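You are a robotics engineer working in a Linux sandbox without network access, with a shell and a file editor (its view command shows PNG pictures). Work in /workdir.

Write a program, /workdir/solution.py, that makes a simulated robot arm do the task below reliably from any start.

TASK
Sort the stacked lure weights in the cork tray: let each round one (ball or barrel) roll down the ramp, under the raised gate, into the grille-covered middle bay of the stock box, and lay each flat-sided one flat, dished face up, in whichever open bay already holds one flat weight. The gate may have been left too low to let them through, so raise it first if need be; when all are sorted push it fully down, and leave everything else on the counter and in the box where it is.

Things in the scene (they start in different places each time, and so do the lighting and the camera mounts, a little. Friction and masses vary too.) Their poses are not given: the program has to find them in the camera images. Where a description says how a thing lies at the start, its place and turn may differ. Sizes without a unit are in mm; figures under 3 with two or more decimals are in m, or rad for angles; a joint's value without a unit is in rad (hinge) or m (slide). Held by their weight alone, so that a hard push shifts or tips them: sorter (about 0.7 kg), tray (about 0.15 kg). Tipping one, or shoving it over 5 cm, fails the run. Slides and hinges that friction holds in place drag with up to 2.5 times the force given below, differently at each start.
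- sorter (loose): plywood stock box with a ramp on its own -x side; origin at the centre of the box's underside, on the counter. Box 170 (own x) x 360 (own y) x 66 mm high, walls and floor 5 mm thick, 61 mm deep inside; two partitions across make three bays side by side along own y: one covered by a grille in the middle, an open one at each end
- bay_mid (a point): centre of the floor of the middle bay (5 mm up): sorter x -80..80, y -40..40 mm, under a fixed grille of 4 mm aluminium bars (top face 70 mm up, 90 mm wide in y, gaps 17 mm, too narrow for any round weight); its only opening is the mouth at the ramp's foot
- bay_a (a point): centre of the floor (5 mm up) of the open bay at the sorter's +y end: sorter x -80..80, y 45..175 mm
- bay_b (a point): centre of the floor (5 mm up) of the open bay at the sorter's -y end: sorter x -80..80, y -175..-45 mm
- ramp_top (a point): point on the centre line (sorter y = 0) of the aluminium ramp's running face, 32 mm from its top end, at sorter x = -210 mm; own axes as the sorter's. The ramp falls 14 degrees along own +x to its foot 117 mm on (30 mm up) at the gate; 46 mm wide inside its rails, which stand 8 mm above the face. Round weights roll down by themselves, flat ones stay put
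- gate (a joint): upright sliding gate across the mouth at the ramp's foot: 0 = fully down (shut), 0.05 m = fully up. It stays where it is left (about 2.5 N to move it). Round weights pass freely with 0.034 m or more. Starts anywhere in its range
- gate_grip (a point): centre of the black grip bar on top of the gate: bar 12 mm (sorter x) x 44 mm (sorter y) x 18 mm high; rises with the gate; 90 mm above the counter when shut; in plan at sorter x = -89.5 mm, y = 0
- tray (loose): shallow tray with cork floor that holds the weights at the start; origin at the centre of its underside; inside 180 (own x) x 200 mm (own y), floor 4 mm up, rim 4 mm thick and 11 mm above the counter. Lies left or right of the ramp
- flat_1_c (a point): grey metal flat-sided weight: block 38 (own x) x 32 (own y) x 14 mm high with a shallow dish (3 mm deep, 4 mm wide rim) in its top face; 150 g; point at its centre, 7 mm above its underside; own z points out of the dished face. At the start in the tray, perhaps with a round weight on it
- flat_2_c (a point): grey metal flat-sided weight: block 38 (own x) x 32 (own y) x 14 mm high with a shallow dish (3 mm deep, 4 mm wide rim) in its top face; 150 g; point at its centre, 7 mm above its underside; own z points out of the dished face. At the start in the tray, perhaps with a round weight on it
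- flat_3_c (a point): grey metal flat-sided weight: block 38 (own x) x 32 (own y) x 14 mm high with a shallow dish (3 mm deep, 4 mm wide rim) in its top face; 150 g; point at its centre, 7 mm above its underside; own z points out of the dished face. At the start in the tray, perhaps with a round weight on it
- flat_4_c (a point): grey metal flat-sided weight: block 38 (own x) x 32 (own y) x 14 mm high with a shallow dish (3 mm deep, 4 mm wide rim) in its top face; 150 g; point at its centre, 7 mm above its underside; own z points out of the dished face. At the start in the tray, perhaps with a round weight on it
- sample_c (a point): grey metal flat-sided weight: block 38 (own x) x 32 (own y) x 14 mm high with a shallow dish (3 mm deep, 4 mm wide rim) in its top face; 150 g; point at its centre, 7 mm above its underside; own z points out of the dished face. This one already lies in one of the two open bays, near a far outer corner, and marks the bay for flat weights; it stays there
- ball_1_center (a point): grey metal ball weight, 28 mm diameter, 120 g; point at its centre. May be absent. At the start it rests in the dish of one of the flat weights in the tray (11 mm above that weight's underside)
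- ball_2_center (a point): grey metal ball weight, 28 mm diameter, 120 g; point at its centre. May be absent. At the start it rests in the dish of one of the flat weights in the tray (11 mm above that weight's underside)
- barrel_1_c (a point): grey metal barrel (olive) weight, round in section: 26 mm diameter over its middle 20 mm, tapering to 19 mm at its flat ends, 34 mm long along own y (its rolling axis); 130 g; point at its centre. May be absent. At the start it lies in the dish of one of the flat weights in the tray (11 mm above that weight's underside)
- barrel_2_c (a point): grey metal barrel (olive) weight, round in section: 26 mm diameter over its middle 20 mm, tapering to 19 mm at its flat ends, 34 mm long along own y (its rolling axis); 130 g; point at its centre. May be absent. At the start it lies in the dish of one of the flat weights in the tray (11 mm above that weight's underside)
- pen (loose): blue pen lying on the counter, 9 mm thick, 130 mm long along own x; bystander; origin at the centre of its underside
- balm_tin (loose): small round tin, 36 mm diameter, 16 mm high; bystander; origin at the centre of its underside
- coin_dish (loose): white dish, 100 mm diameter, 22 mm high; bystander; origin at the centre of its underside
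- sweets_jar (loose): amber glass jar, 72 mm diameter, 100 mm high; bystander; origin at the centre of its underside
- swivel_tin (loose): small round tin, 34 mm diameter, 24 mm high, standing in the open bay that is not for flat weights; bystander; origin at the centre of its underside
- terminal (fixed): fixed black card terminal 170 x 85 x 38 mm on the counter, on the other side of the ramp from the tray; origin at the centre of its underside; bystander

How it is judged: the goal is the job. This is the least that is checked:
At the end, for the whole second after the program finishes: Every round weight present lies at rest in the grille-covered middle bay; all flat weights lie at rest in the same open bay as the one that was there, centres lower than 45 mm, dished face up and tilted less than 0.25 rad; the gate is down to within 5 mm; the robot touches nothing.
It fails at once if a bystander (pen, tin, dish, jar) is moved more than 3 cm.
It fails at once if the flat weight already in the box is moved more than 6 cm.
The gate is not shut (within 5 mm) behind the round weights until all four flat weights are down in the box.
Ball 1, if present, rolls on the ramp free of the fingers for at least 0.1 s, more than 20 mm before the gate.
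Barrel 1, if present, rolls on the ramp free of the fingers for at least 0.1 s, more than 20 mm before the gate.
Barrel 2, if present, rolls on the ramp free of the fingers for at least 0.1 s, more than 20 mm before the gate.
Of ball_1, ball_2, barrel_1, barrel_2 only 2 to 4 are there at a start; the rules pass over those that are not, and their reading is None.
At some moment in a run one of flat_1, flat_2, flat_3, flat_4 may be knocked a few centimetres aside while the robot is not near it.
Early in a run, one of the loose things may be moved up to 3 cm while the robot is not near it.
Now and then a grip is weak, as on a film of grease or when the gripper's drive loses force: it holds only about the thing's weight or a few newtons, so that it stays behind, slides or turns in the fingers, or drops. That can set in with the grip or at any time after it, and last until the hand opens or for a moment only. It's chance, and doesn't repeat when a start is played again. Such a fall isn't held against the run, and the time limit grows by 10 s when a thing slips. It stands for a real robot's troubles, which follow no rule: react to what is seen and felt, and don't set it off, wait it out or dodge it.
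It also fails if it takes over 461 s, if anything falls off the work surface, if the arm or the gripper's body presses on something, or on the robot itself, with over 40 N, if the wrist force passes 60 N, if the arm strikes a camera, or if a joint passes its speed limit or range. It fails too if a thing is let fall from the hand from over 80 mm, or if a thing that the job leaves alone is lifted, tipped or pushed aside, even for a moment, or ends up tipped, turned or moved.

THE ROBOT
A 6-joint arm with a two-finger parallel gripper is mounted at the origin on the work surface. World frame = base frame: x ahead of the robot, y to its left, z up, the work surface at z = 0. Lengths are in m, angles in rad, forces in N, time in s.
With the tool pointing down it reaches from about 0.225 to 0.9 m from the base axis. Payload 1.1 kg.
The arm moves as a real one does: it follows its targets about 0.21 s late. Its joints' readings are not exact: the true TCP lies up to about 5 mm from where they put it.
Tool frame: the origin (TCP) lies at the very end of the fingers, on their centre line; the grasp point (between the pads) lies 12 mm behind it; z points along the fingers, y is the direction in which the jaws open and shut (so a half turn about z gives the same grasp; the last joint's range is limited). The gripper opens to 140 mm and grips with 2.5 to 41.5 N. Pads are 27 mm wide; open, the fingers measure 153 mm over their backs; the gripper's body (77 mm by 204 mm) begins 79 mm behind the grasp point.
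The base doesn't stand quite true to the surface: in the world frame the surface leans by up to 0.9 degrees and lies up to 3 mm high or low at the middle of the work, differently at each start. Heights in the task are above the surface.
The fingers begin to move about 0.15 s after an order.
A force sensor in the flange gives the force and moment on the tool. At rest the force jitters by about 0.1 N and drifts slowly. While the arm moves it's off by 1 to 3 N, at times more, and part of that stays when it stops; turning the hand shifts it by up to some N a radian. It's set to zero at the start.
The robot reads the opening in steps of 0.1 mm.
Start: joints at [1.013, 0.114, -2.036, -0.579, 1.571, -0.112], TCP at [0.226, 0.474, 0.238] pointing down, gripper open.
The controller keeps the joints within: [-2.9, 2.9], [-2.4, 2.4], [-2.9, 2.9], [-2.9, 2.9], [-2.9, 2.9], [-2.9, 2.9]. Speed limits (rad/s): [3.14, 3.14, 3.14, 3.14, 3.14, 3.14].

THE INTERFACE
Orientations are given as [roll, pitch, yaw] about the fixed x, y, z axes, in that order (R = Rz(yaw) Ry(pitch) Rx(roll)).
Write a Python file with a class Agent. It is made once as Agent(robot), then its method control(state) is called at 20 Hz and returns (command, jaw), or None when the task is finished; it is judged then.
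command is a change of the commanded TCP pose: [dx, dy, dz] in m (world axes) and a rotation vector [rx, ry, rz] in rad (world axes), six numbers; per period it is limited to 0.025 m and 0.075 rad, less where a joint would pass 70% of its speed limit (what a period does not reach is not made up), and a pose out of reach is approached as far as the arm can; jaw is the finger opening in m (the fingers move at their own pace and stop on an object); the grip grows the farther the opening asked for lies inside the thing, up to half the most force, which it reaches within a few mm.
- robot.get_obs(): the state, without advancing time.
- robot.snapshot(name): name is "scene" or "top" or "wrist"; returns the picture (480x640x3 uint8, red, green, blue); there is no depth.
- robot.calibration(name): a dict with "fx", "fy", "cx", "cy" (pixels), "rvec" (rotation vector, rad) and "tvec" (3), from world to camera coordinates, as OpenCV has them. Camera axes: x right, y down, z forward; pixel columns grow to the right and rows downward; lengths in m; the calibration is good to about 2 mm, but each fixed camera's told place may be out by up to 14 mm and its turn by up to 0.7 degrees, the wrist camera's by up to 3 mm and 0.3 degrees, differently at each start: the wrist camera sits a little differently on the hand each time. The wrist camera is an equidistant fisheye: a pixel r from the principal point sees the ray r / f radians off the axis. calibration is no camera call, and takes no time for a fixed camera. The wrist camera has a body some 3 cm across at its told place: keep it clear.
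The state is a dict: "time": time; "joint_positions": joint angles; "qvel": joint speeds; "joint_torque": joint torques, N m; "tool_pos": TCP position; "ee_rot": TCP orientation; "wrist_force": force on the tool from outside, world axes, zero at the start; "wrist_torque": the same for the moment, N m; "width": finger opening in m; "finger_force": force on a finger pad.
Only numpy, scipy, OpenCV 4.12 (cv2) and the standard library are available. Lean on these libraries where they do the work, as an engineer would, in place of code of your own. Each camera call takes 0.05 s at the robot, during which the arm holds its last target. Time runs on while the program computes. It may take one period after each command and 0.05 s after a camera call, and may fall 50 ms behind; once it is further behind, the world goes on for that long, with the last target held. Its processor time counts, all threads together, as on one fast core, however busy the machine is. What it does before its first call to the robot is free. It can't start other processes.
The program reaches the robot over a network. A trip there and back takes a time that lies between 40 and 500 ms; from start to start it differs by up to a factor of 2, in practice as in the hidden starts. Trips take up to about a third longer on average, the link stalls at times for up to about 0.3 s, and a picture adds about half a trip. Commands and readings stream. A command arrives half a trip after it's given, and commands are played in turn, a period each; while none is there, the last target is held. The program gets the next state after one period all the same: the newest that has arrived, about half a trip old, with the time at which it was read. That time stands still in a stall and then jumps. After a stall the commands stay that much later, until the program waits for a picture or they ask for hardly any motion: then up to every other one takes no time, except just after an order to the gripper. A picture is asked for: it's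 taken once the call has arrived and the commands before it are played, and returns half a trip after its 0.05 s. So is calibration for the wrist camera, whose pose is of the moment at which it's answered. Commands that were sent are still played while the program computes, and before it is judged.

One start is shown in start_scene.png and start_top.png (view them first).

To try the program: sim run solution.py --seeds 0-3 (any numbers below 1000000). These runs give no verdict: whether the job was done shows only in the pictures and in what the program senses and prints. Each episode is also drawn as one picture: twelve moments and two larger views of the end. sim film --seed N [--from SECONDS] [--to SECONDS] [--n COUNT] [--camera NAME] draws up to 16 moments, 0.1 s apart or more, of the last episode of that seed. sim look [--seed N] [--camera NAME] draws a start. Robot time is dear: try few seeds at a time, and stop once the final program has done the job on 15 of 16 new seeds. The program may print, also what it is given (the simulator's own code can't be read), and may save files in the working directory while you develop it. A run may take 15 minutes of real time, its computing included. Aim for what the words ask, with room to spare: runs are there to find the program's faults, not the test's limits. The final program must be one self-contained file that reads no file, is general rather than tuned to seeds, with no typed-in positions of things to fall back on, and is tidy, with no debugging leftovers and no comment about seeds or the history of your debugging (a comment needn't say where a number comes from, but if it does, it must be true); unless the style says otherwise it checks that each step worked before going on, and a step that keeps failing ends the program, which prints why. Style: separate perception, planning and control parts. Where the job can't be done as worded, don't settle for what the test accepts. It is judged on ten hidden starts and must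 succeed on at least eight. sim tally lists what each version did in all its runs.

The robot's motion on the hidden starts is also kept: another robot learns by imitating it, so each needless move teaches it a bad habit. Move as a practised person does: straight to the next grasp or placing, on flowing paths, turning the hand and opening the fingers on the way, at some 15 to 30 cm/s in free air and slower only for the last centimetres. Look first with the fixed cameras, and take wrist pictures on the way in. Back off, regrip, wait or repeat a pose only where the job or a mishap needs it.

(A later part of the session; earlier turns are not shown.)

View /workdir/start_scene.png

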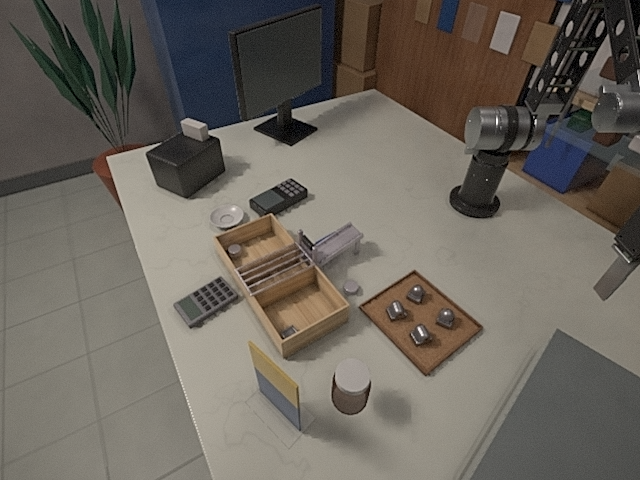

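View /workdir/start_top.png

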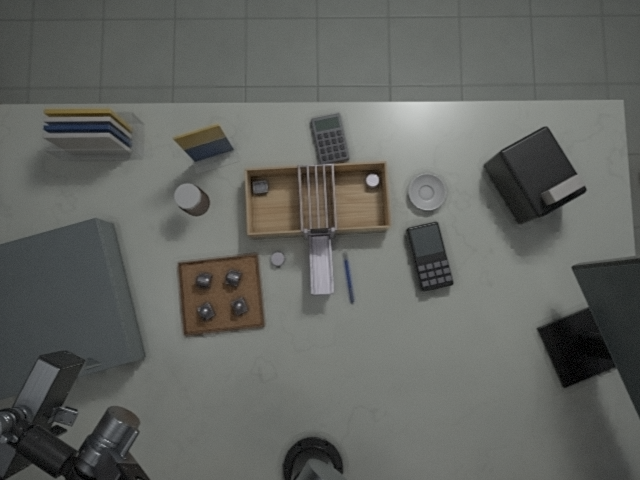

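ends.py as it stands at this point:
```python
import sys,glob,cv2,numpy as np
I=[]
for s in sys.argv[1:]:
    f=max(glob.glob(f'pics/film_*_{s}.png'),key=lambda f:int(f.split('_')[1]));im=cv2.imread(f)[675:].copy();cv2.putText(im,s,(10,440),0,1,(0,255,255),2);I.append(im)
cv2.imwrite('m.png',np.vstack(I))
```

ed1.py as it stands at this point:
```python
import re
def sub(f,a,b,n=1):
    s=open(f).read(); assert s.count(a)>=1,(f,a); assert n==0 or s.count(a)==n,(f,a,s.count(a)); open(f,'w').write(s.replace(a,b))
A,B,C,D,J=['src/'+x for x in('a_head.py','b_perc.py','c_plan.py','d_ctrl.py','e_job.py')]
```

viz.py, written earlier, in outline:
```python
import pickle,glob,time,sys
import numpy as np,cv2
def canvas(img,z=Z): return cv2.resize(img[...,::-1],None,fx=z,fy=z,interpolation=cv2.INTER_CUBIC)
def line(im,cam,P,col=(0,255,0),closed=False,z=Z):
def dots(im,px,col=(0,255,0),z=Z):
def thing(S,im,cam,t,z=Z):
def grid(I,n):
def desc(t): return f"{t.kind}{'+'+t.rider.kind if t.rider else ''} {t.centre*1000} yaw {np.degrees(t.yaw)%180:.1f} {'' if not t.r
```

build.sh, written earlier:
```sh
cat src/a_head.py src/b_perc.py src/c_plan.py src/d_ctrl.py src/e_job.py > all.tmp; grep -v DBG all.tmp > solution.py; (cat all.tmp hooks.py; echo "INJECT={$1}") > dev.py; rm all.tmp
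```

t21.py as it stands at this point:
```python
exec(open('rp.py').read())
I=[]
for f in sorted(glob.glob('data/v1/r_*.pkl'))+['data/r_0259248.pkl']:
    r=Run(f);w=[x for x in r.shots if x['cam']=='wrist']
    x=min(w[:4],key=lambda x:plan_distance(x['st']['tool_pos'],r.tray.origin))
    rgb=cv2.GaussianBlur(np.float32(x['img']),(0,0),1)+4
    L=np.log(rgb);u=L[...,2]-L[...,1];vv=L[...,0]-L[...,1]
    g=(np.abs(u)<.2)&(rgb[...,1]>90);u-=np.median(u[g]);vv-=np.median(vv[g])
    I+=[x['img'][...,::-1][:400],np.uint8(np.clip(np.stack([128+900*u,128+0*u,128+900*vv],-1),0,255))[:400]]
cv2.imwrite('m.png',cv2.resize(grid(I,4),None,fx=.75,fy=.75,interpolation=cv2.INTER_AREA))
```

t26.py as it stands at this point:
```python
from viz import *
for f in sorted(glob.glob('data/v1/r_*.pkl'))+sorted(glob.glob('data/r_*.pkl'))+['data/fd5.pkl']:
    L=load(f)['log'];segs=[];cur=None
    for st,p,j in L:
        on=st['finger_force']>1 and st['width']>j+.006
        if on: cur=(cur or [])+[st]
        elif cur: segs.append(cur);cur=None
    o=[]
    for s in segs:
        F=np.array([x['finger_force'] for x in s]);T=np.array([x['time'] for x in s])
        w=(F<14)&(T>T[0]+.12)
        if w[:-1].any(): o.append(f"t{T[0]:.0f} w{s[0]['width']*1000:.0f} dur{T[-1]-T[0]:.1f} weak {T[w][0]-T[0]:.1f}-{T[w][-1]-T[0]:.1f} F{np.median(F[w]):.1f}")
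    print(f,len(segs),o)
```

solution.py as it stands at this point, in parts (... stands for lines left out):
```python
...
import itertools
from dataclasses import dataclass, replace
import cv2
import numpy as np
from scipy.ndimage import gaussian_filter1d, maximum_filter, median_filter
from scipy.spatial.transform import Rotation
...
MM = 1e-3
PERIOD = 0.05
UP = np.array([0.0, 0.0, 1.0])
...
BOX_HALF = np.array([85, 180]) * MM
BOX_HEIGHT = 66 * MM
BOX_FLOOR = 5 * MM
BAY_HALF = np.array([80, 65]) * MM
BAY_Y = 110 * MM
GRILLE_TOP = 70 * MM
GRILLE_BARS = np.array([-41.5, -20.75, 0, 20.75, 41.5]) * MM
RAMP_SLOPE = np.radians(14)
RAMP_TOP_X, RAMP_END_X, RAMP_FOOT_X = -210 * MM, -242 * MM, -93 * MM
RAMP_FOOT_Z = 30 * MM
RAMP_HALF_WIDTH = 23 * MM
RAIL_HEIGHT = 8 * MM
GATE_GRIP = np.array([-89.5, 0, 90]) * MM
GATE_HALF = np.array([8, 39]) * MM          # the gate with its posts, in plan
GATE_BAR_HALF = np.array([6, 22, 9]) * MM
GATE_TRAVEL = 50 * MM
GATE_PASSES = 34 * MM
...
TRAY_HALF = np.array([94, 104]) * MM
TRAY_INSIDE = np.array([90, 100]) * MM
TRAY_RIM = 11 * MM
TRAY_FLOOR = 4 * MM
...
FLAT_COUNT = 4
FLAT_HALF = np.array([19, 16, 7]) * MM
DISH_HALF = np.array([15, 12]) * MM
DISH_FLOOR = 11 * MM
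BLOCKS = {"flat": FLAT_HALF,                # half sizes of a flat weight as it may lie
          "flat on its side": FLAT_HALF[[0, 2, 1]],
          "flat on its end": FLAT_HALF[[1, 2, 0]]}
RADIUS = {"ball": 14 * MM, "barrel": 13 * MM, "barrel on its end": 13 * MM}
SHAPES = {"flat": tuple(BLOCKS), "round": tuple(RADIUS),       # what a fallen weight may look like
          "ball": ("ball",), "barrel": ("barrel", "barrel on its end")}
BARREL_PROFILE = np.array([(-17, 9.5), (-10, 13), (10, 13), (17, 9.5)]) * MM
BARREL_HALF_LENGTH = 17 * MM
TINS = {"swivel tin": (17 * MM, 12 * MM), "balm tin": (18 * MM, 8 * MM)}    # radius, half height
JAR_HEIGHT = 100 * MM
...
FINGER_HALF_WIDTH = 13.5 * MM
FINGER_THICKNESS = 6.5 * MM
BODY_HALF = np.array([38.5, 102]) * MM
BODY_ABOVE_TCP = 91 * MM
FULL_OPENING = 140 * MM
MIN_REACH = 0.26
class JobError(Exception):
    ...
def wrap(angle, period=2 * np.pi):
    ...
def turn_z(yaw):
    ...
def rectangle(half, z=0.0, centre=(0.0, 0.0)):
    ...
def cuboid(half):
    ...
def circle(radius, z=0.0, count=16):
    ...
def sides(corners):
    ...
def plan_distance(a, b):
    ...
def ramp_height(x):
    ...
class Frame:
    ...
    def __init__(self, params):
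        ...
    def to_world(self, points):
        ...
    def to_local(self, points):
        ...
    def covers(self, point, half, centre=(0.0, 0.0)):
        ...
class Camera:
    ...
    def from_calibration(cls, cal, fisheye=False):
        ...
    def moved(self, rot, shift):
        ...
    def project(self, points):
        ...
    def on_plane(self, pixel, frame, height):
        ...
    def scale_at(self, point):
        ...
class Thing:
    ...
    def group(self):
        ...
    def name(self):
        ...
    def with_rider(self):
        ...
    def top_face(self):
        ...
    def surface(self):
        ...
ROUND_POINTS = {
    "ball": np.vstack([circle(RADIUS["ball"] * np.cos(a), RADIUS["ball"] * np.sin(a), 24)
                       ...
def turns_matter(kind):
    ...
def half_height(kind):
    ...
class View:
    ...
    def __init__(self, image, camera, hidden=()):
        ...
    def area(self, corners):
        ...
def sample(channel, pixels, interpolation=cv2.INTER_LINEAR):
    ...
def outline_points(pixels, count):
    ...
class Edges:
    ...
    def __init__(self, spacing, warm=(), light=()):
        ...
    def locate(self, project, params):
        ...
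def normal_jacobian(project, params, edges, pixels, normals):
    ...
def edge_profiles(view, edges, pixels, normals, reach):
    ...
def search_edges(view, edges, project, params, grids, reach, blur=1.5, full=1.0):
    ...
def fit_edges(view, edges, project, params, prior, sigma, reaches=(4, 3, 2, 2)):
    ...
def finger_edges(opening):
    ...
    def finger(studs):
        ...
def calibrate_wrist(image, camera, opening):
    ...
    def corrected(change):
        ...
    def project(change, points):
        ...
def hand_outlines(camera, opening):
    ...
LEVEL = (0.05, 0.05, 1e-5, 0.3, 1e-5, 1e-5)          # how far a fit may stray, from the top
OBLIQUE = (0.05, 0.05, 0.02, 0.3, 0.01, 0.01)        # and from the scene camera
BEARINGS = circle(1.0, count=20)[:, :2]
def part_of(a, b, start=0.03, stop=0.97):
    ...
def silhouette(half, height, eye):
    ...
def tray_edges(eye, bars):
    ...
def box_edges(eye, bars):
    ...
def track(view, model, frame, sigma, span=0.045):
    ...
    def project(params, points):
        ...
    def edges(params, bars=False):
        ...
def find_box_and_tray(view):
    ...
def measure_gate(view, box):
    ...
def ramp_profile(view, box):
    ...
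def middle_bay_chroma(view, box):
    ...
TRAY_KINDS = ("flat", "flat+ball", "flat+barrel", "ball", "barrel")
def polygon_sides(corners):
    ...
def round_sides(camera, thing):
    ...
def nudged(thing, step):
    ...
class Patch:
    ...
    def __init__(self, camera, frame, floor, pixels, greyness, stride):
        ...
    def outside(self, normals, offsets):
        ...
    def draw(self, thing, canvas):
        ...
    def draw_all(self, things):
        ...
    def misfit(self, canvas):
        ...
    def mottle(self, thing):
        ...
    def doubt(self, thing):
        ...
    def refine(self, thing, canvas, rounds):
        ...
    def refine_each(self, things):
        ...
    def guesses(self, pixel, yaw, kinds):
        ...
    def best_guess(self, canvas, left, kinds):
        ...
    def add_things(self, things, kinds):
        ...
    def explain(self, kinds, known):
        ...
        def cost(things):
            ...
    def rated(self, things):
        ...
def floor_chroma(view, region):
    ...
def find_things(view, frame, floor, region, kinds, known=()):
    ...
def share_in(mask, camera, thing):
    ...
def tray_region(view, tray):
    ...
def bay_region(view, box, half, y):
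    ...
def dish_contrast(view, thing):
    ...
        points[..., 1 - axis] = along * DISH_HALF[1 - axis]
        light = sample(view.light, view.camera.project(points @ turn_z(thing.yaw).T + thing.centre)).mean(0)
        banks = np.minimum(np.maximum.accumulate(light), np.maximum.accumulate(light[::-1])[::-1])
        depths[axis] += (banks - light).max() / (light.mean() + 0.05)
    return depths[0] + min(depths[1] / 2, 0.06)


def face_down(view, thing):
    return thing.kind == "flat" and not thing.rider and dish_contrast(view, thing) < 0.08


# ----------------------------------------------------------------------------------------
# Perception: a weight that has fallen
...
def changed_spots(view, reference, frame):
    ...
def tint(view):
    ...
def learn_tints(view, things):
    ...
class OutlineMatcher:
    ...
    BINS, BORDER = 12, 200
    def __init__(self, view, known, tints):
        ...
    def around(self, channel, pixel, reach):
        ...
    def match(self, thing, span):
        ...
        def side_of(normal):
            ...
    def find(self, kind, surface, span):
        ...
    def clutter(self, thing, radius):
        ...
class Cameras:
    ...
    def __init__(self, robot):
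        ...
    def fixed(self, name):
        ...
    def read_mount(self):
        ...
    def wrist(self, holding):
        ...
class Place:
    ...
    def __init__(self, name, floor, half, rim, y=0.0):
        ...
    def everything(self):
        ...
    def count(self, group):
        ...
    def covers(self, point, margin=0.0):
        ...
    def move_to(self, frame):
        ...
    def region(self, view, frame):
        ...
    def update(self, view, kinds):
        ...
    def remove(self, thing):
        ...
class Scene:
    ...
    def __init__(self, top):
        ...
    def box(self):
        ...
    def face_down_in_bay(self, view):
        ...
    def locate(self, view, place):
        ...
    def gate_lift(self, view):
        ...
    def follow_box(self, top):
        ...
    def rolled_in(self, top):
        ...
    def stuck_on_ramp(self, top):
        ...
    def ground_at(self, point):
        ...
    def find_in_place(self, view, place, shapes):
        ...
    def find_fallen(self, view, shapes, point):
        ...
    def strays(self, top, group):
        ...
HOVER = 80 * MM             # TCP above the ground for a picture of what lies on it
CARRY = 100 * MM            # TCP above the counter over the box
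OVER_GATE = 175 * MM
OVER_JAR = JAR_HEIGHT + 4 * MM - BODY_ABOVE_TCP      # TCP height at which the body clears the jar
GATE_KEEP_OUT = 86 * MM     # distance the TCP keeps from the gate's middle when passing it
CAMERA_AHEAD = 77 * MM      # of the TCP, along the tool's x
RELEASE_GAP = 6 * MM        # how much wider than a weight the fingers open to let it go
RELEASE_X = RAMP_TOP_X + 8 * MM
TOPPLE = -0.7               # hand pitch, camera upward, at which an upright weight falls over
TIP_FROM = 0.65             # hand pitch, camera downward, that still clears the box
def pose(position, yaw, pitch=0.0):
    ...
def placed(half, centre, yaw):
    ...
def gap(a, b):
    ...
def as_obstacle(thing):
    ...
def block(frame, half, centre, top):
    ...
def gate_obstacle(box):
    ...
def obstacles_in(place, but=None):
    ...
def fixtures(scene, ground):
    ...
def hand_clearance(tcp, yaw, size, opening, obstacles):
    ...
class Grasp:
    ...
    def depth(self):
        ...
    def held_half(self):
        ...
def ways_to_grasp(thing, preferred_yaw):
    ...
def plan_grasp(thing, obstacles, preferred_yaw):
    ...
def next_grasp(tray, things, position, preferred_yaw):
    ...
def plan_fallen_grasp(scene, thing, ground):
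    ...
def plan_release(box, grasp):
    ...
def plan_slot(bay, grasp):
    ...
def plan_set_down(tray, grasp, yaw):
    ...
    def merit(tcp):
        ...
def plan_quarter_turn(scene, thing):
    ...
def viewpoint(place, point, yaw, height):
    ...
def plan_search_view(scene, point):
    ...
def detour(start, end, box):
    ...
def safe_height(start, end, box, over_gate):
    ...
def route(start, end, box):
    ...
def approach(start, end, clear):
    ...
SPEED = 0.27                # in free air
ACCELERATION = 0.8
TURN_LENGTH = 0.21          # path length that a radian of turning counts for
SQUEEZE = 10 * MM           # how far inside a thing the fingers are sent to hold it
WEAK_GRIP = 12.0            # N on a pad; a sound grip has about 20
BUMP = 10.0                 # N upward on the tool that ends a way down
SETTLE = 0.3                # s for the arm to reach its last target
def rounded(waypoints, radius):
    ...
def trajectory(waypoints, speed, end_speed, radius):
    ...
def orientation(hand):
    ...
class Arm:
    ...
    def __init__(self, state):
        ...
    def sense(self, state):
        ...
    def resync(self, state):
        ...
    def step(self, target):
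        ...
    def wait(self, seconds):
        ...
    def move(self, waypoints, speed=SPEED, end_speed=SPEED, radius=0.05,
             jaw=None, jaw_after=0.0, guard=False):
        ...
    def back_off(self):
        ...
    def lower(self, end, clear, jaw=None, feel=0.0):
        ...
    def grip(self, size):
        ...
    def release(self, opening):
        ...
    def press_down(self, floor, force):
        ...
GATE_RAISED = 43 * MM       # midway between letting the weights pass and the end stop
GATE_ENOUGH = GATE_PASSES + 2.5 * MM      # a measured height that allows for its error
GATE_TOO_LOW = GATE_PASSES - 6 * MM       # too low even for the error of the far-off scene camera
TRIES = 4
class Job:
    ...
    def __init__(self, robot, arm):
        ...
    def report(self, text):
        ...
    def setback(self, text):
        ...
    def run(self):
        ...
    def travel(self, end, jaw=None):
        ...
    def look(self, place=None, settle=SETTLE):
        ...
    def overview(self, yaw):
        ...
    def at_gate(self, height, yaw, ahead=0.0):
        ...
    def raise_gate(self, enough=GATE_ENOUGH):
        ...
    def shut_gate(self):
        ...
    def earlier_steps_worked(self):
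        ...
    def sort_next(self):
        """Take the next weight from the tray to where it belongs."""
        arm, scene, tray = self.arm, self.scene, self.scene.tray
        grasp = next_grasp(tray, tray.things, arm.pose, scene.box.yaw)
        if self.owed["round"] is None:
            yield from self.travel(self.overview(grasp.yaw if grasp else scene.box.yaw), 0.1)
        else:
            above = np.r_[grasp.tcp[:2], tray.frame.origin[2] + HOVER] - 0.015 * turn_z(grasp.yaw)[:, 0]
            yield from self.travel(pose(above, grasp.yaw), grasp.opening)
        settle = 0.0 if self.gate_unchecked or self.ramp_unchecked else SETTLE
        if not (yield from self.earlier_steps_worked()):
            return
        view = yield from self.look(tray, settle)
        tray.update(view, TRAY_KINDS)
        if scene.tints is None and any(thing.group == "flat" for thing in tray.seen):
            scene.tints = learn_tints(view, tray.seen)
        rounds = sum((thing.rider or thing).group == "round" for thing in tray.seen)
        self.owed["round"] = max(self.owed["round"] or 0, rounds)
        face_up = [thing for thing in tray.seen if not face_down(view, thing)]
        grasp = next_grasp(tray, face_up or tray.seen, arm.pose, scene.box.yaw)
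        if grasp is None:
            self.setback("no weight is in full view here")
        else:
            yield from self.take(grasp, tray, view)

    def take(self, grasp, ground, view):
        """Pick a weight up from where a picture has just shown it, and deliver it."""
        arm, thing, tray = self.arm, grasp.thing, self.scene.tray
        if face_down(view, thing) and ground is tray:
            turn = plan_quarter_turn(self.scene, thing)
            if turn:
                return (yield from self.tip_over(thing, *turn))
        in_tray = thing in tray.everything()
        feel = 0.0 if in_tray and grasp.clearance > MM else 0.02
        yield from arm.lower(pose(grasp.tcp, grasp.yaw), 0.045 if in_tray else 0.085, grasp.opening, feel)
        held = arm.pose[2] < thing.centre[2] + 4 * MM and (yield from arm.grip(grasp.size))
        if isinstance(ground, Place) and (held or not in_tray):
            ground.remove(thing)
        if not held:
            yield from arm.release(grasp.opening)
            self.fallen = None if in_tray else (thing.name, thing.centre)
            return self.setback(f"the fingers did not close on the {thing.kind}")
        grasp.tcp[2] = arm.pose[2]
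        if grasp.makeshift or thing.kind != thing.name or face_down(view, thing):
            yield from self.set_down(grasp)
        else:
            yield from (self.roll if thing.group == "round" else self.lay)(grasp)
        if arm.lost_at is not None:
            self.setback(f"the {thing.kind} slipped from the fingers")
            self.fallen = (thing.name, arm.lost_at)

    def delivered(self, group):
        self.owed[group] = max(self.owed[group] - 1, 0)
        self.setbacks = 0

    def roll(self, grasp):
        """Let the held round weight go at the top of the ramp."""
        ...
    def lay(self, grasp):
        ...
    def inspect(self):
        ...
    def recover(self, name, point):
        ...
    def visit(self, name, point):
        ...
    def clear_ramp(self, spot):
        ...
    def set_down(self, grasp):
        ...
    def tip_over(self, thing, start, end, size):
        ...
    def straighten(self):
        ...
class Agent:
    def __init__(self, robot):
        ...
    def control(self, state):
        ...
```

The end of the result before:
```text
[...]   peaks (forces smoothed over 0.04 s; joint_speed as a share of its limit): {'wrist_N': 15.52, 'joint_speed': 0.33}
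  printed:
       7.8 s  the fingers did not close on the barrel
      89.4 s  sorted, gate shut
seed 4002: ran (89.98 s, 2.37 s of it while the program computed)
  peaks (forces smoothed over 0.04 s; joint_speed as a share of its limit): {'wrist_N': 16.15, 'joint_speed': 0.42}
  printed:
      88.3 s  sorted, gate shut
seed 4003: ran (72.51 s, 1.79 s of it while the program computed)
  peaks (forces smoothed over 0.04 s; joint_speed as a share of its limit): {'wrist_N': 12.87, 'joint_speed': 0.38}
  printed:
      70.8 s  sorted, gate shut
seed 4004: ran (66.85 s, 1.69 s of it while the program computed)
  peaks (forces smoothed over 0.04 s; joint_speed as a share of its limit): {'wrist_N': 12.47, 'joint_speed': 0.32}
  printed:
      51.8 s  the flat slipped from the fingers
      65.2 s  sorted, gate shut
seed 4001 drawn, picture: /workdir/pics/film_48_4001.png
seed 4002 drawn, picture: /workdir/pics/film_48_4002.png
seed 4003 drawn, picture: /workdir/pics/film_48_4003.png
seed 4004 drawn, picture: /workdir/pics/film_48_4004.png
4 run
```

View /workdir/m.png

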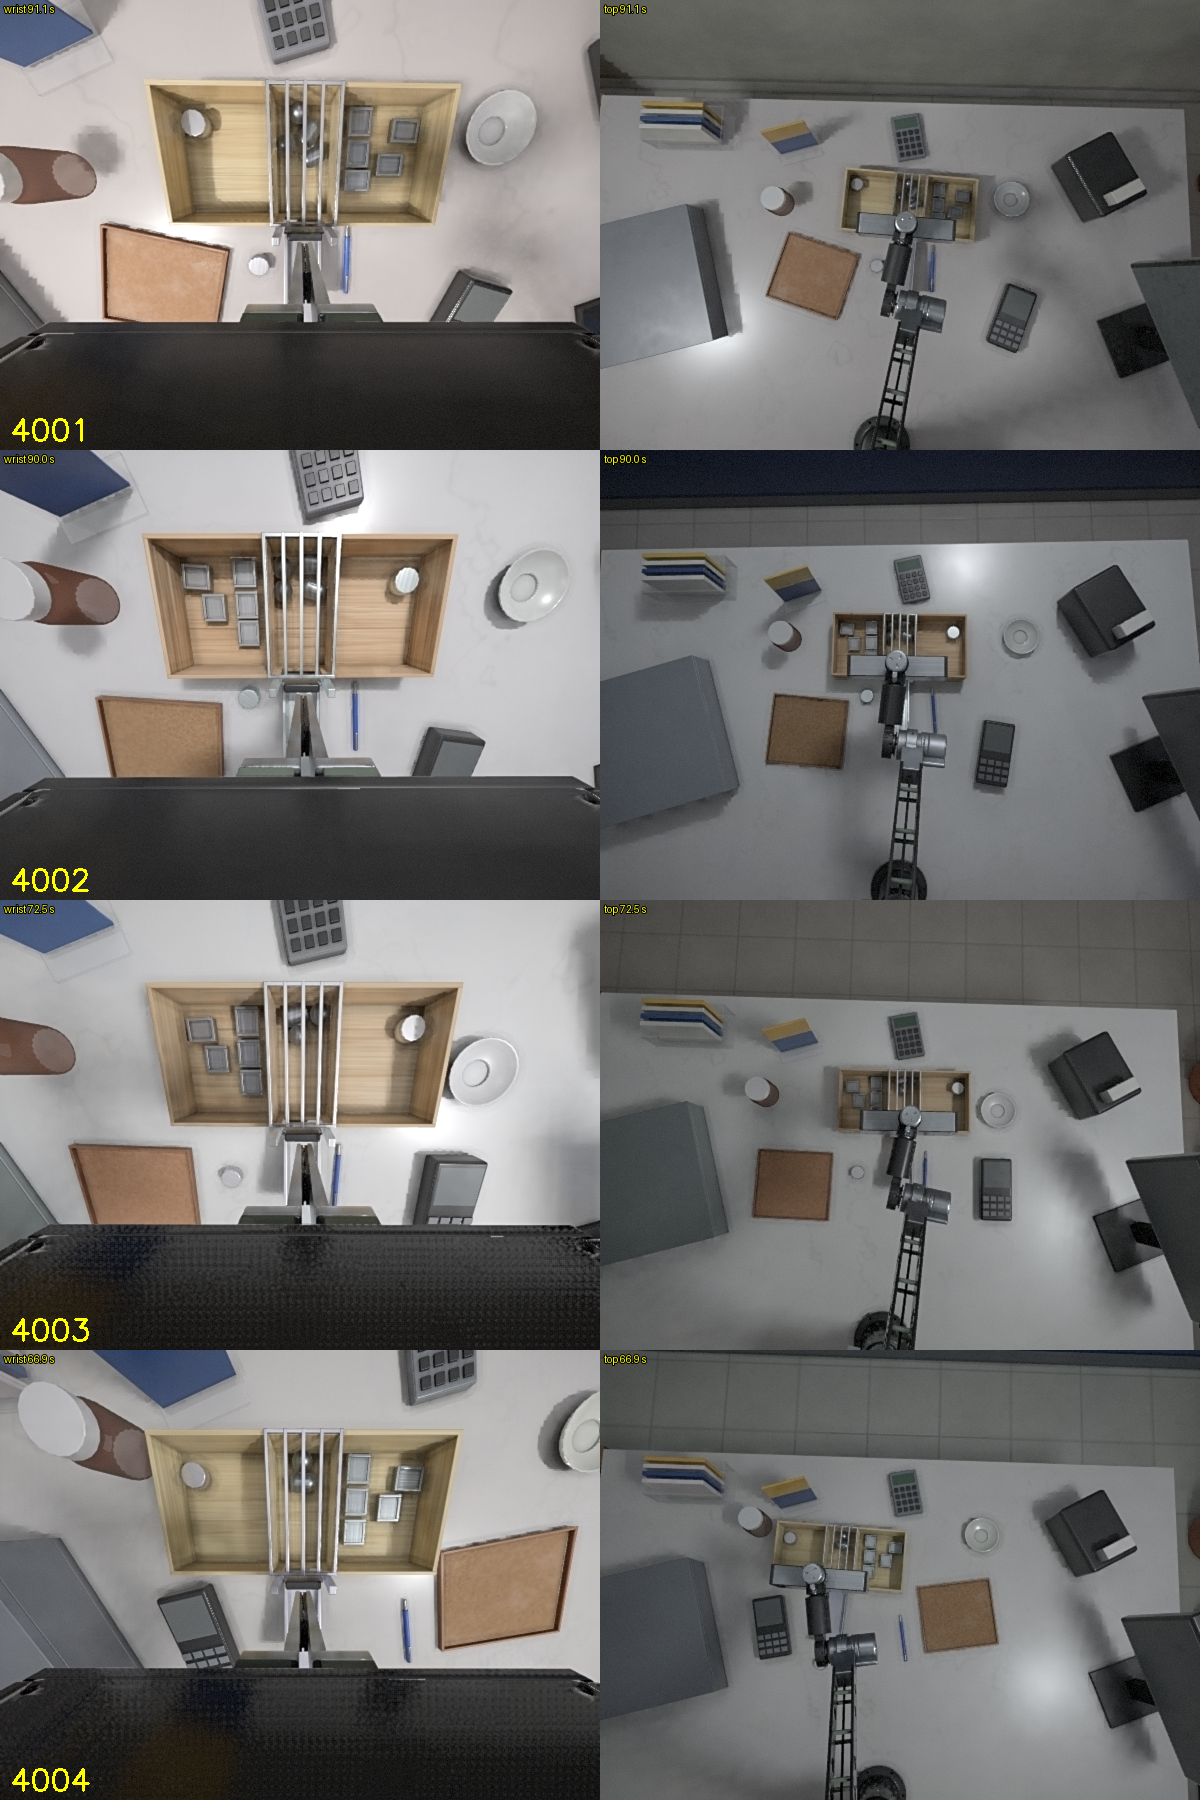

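```bash
cd /workdir && sim film --seed 4001 --from 4.5 --to 12 --n 16 --camera wrist
```

```text
picture: /workdir/pics/part_3_4001.png
```

View /workdir/pics/part_3_4001.png

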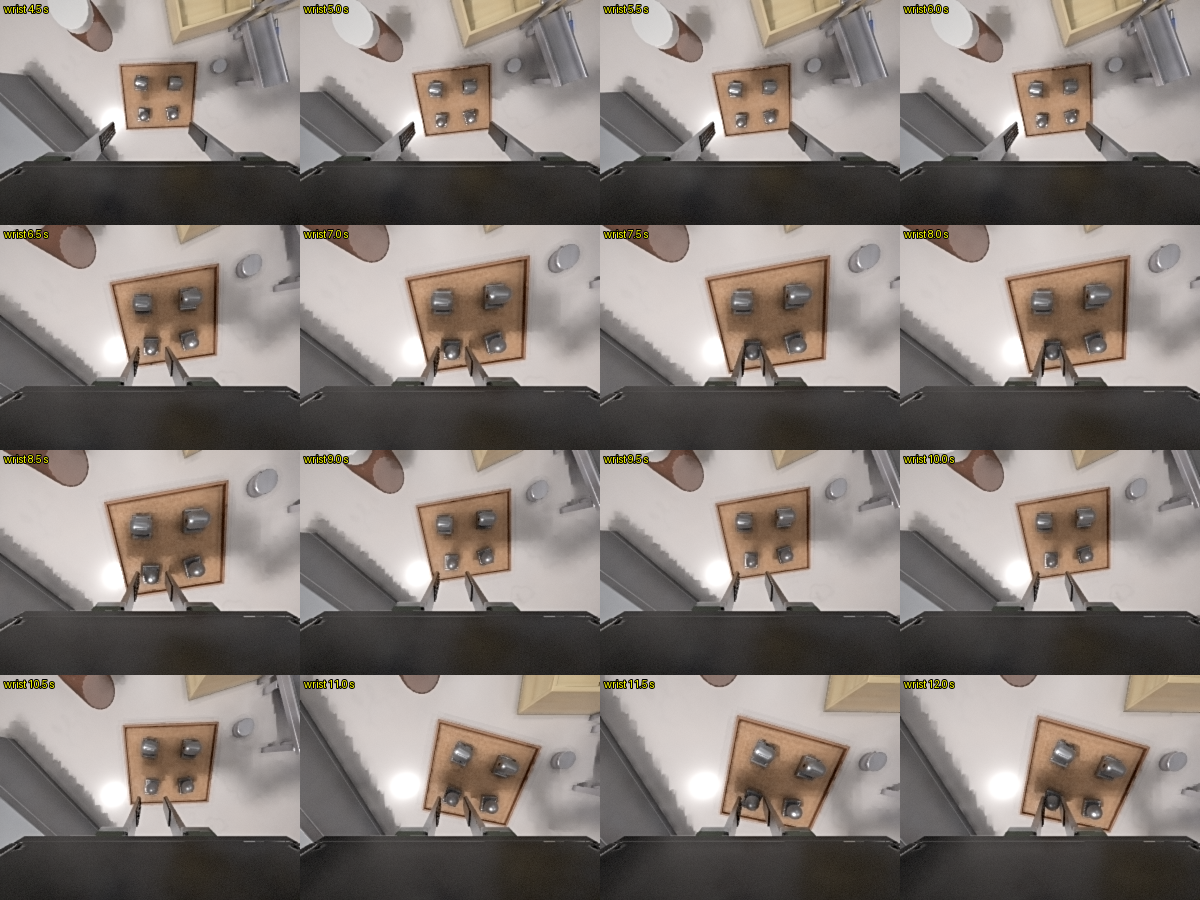

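```bash
cd /workdir && sim run solution.py --seeds 4005-4008 && python3 ends.py 4005 4006 4007 4008
```

View /workdir/m.png

```text
seed 4005: ran (88.03 s, 2.38 s of it while the program computed)
  peaks (forces smoothed over 0.04 s; joint_speed as a share of its limit): {'wrist_N': 14.32, 'joint_speed': 0.34}
  printed:
      13.4 s  the barrel slipped from the fingers
      86.5 s  sorted, gate shut
seed 4006: ran (93.72 s, 2.12 s of it while the program computed)
  peaks (forces smoothed over 0.04 s; joint_speed as a share of its limit): {'wrist_N': 15.53, 'joint_speed': 0.24}
  printed:
      57.3 s  the flat slipped from the fingers
      92.2 s  sorted, gate shut
seed 4007: ran (87.68 s, 1.94 s of it while the program computed)
  peaks (forces smoothed over 0.04 s; joint_speed as a share of its limit): {'wrist_N': 13.52, 'joint_speed': 0.33}
  printed:
      85.9 s  sorted, gate shut
seed 4008: ran (60.99 s, 1.32 s of it while the program computed)
  peaks (forces smoothed over 0.04 s; joint_speed as a share of its limit): {'wrist_N': 5.36, 'joint_speed': 0.31}
  printed:
      31.8 s  the fingers did not close on the barrel
      35.7 s  the fingers did not close on the barrel
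      39.7 s  the fingers did not close on the barrel
      43.6 s  the fingers did not close on the barrel
      47.5 s  the fingers did not close on the barrel
      51.4 s  the fingers did not close on the barrel
      55.4 s  the fingers did not close on the barrel
      59.3 s  the fingers did not close on the barrel
    Stopped: 8 setbacks in a row, the last: the fingers did not close on the barrel
seed 4005 drawn, picture: /workdir/pics/film_52_4005.png
seed 4006 drawn, picture: /workdir/pics/film_52_4006.png
seed 4007 drawn, picture: /workdir/pics/film_52_4007.png
seed 4008 drawn, picture: /workdir/pics/film_52_4008.png
4 run
```

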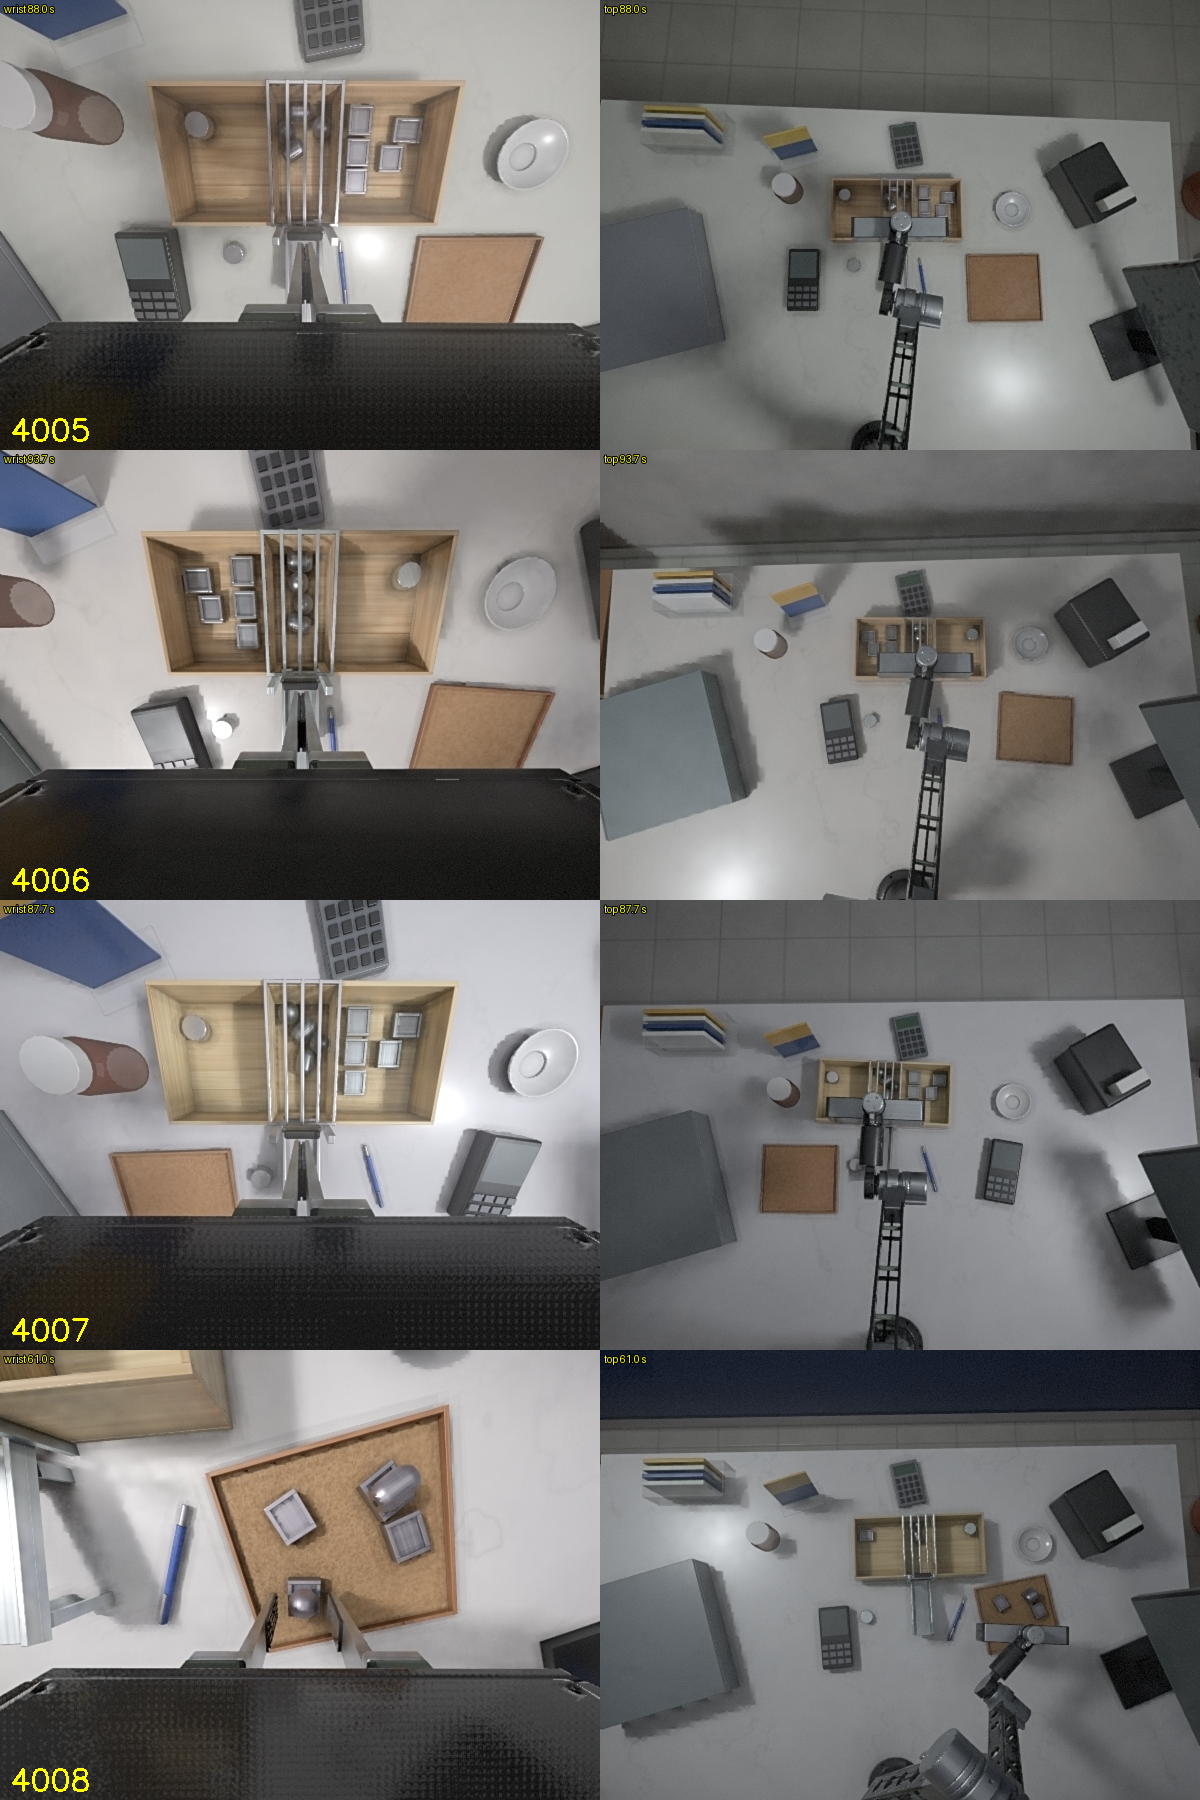

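```bash
cd /workdir && cat > ed12.py <<'E'
from ed1 import *
sub(J,'''        held = arm.pose[2] < thing.centre[2] + 4 * MM and (yield from arm.grip(grasp.size))
''','''        held = arm.pose[2] < thing.centre[2] + 4 * MM and (yield from self.close_on(grasp))
''')
sub(J,'''    def delivered(self, group):''','''    def close_on(self, grasp):
        """Grip a weight. A ball and a barrel can look alike, so the fingers have the last word."""
        arm, thing = self.arm, grasp.thing
        held = yield from arm.grip(grasp.size)
        if thing.kind not in ("ball", "barrel") or arm.state["finger_force"] < 1:
            return held
        felt = felt_round(arm.state["width"])
        print("DBG felt", thing.kind, arm.state["width"], felt)
        if felt is None:
            return held
        thing.kind, grasp.size = felt
        grasp.makeshift |= grasp.size == 2 * RADIUS["barrel"]
        return held or (yield from arm.grip(grasp.size))

    def delivered(self, group):''')
sub(B,'''def face_down(view, thing):''','''def felt_round(width):
    """The round weight that stops the fingers at a width: (kind, its size there), or None.

    The pads give by up to a millimetre.
    """
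    for kind, size in (("barrel", 2 * RADIUS["barrel"]), ("ball", 2 * RADIUS["ball"]),
                       ("barrel", 2 * BARREL_HALF_LENGTH)):
        if -1.7 * MM < width - size < 0.3 * MM:
            return kind, size
    return None


def face_down(view, thing):''')
E
python3 ed12.py; sh build.sh; sim run dev.py --seeds 4008 | grep -v "DBG bay"; python3 - <<'E'
from viz import *
W=[]
for f in glob.glob('data/v1/r_*.pkl')+glob.glob('data/r_*.pkl'):
    for st,p,j in load(f)['log']:
        if st['finger_force']>1 and .0155<j<.0185: W.append(st['width']*1000)
print(np.unique(np.round(W,1),return_counts=True))
E
```

```text
seed 4008: ran (92.64 s, 2.43 s of it while the program computed)
  peaks (forces smoothed over 0.04 s; joint_speed as a share of its limit): {'wrist_N': 16.82, 'joint_speed': 0.31}
  printed:
    DBG gate 0.016
    data/r_0088820.pkl
    DBG gate 0.017
    DBG gate now 0.038
      12.1 s  DBG tray flat+barrel 485 -305 m1 | flat+barrel 502 -389 m2 | flat+barrel 408 -313 m1 | flat+ball 418 -396 m1
    DBG take ball  clear 37.3 False
    DBG felt ball 0.026928 ('ball', 0.028)
      21.2 s  DBG tray flat+barrel 485 -305 m1 | flat+barrel 503 -390 m1 | flat+barrel 408 -313? m1 | flat+barrel 464 -407?? m3
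    DBG take barrel  clear 32.1 False
    DBG felt barrel 0.03384 ('barrel', 0.034)
      29.8 s  DBG tray flat+barrel 502 -389 m2 | flat 485 -304 m0 | flat 463 -410 m0 | flat+barrel 408 -313 m2
    DBG take barrel  clear 70.0 False
    DBG felt barrel 0.026928 ('ball', 0.028)
      39.1 s  DBG tray flat 485 -305 m0 | flat+barrel 502 -390 m2 | flat 408 -314 m0 | flat 463 -411 m0
    DBG take barrel  clear 1000.0 False
    DBG felt barrel 0.03384 ('barrel', 0.034)
      47.9 s  DBG tray flat 485 -305 m0 | flat 502 -390 m0 | flat 408 -313? m0 | flat 463 -411? m0
    DBG take flat dish 0.45 clear 27.1 False
      57.8 s  DBG tray flat 502 -389 m0 | flat 462 -410 m0 | flat 408 -313 m0
    DBG take flat dish 0.33 clear 21.6 False
      67.7 s  DBG tray flat 501 -391 m0 | flat 462 -412 m0
    DBG take flat dish 0.51 clear 7.7 False
      77.7 s  DBG tray flat 462 -412 m0
    DBG take flat dish 0.42 clear 9.3 False
      90.1 s  DBG push True 0.8
      91.0 s  sorted, gate shut
seed 4008 drawn, picture: /workdir/pics/film_53_4008.png
1 run
(array([26.9, 27.1, 27.4, 27.5]), array([1339,    5,    1,   15]))
```

```bash
cd /workdir && cat > ed13.py <<'E'
from ed1 import *
sub(J,'''        if self.owed["round"] is None:
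            yield from self.travel(self.overview(grasp.yaw if grasp else scene.box.yaw), 0.1)
''','''        if self.setbacks > 1:        # what is known of the tray may be wrong: start afresh
            tray.things = []
            yield from self.travel(self.overview(scene.box.yaw + 0.3 * (-1) ** self.setbacks), FULL_OPENING)
        elif self.owed["round"] is None:
            yield from self.travel(self.overview(grasp.yaw if grasp else scene.box.yaw), 0.1)
''')
E
python3 ed13.py; sh build.sh; python3 -m pyflakes solution.py; md5sum solution.py; sim run solution.py --seeds 5001-5004 && python3 ends.py 5001 5002 5003 5004
```

View /workdir/m.png

```text
ab759259a5fbdd7dbf9ff47bd6ce3a30  solution.py
seed 5001: ran (73.81 s, 2.24 s of it while the program computed)
  peaks (forces smoothed over 0.04 s; joint_speed as a share of its limit): {'wrist_N': 14.9, 'joint_speed': 0.34}
  printed:
      72.1 s  sorted, gate shut
seed 5002: ran (81.96 s, 2.14 s of it while the program computed)
  peaks (forces smoothed over 0.04 s; joint_speed as a share of its limit): {'wrist_N': 14.18, 'joint_speed': 0.37}
  printed:
      80.3 s  sorted, gate shut
seed 5003: ran (96.02 s, 3.0 s of it while the program computed)
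  peaks (forces smoothed over 0.04 s; joint_speed as a share of its limit): {'wrist_N': 17.2, 'joint_speed': 0.41}
  printed:
      23.1 s  the barrel slipped from the fingers
      94.4 s  sorted, gate shut
seed 5004: ran (84.78 s, 2.25 s of it while the program computed)
  peaks (forces smoothed over 0.04 s; joint_speed as a share of its limit): {'wrist_N': 12.66, 'joint_speed': 0.29}
  printed:
      83.1 s  sorted, gate shut
seed 5001 drawn, picture: /workdir/pics/film_57_5001.png
seed 5002 drawn, picture: /workdir/pics/film_57_5002.png
seed 5003 drawn, picture: /workdir/pics/film_57_5003.png
seed 5004 drawn, picture: /workdir/pics/film_57_5004.png
4 run
```

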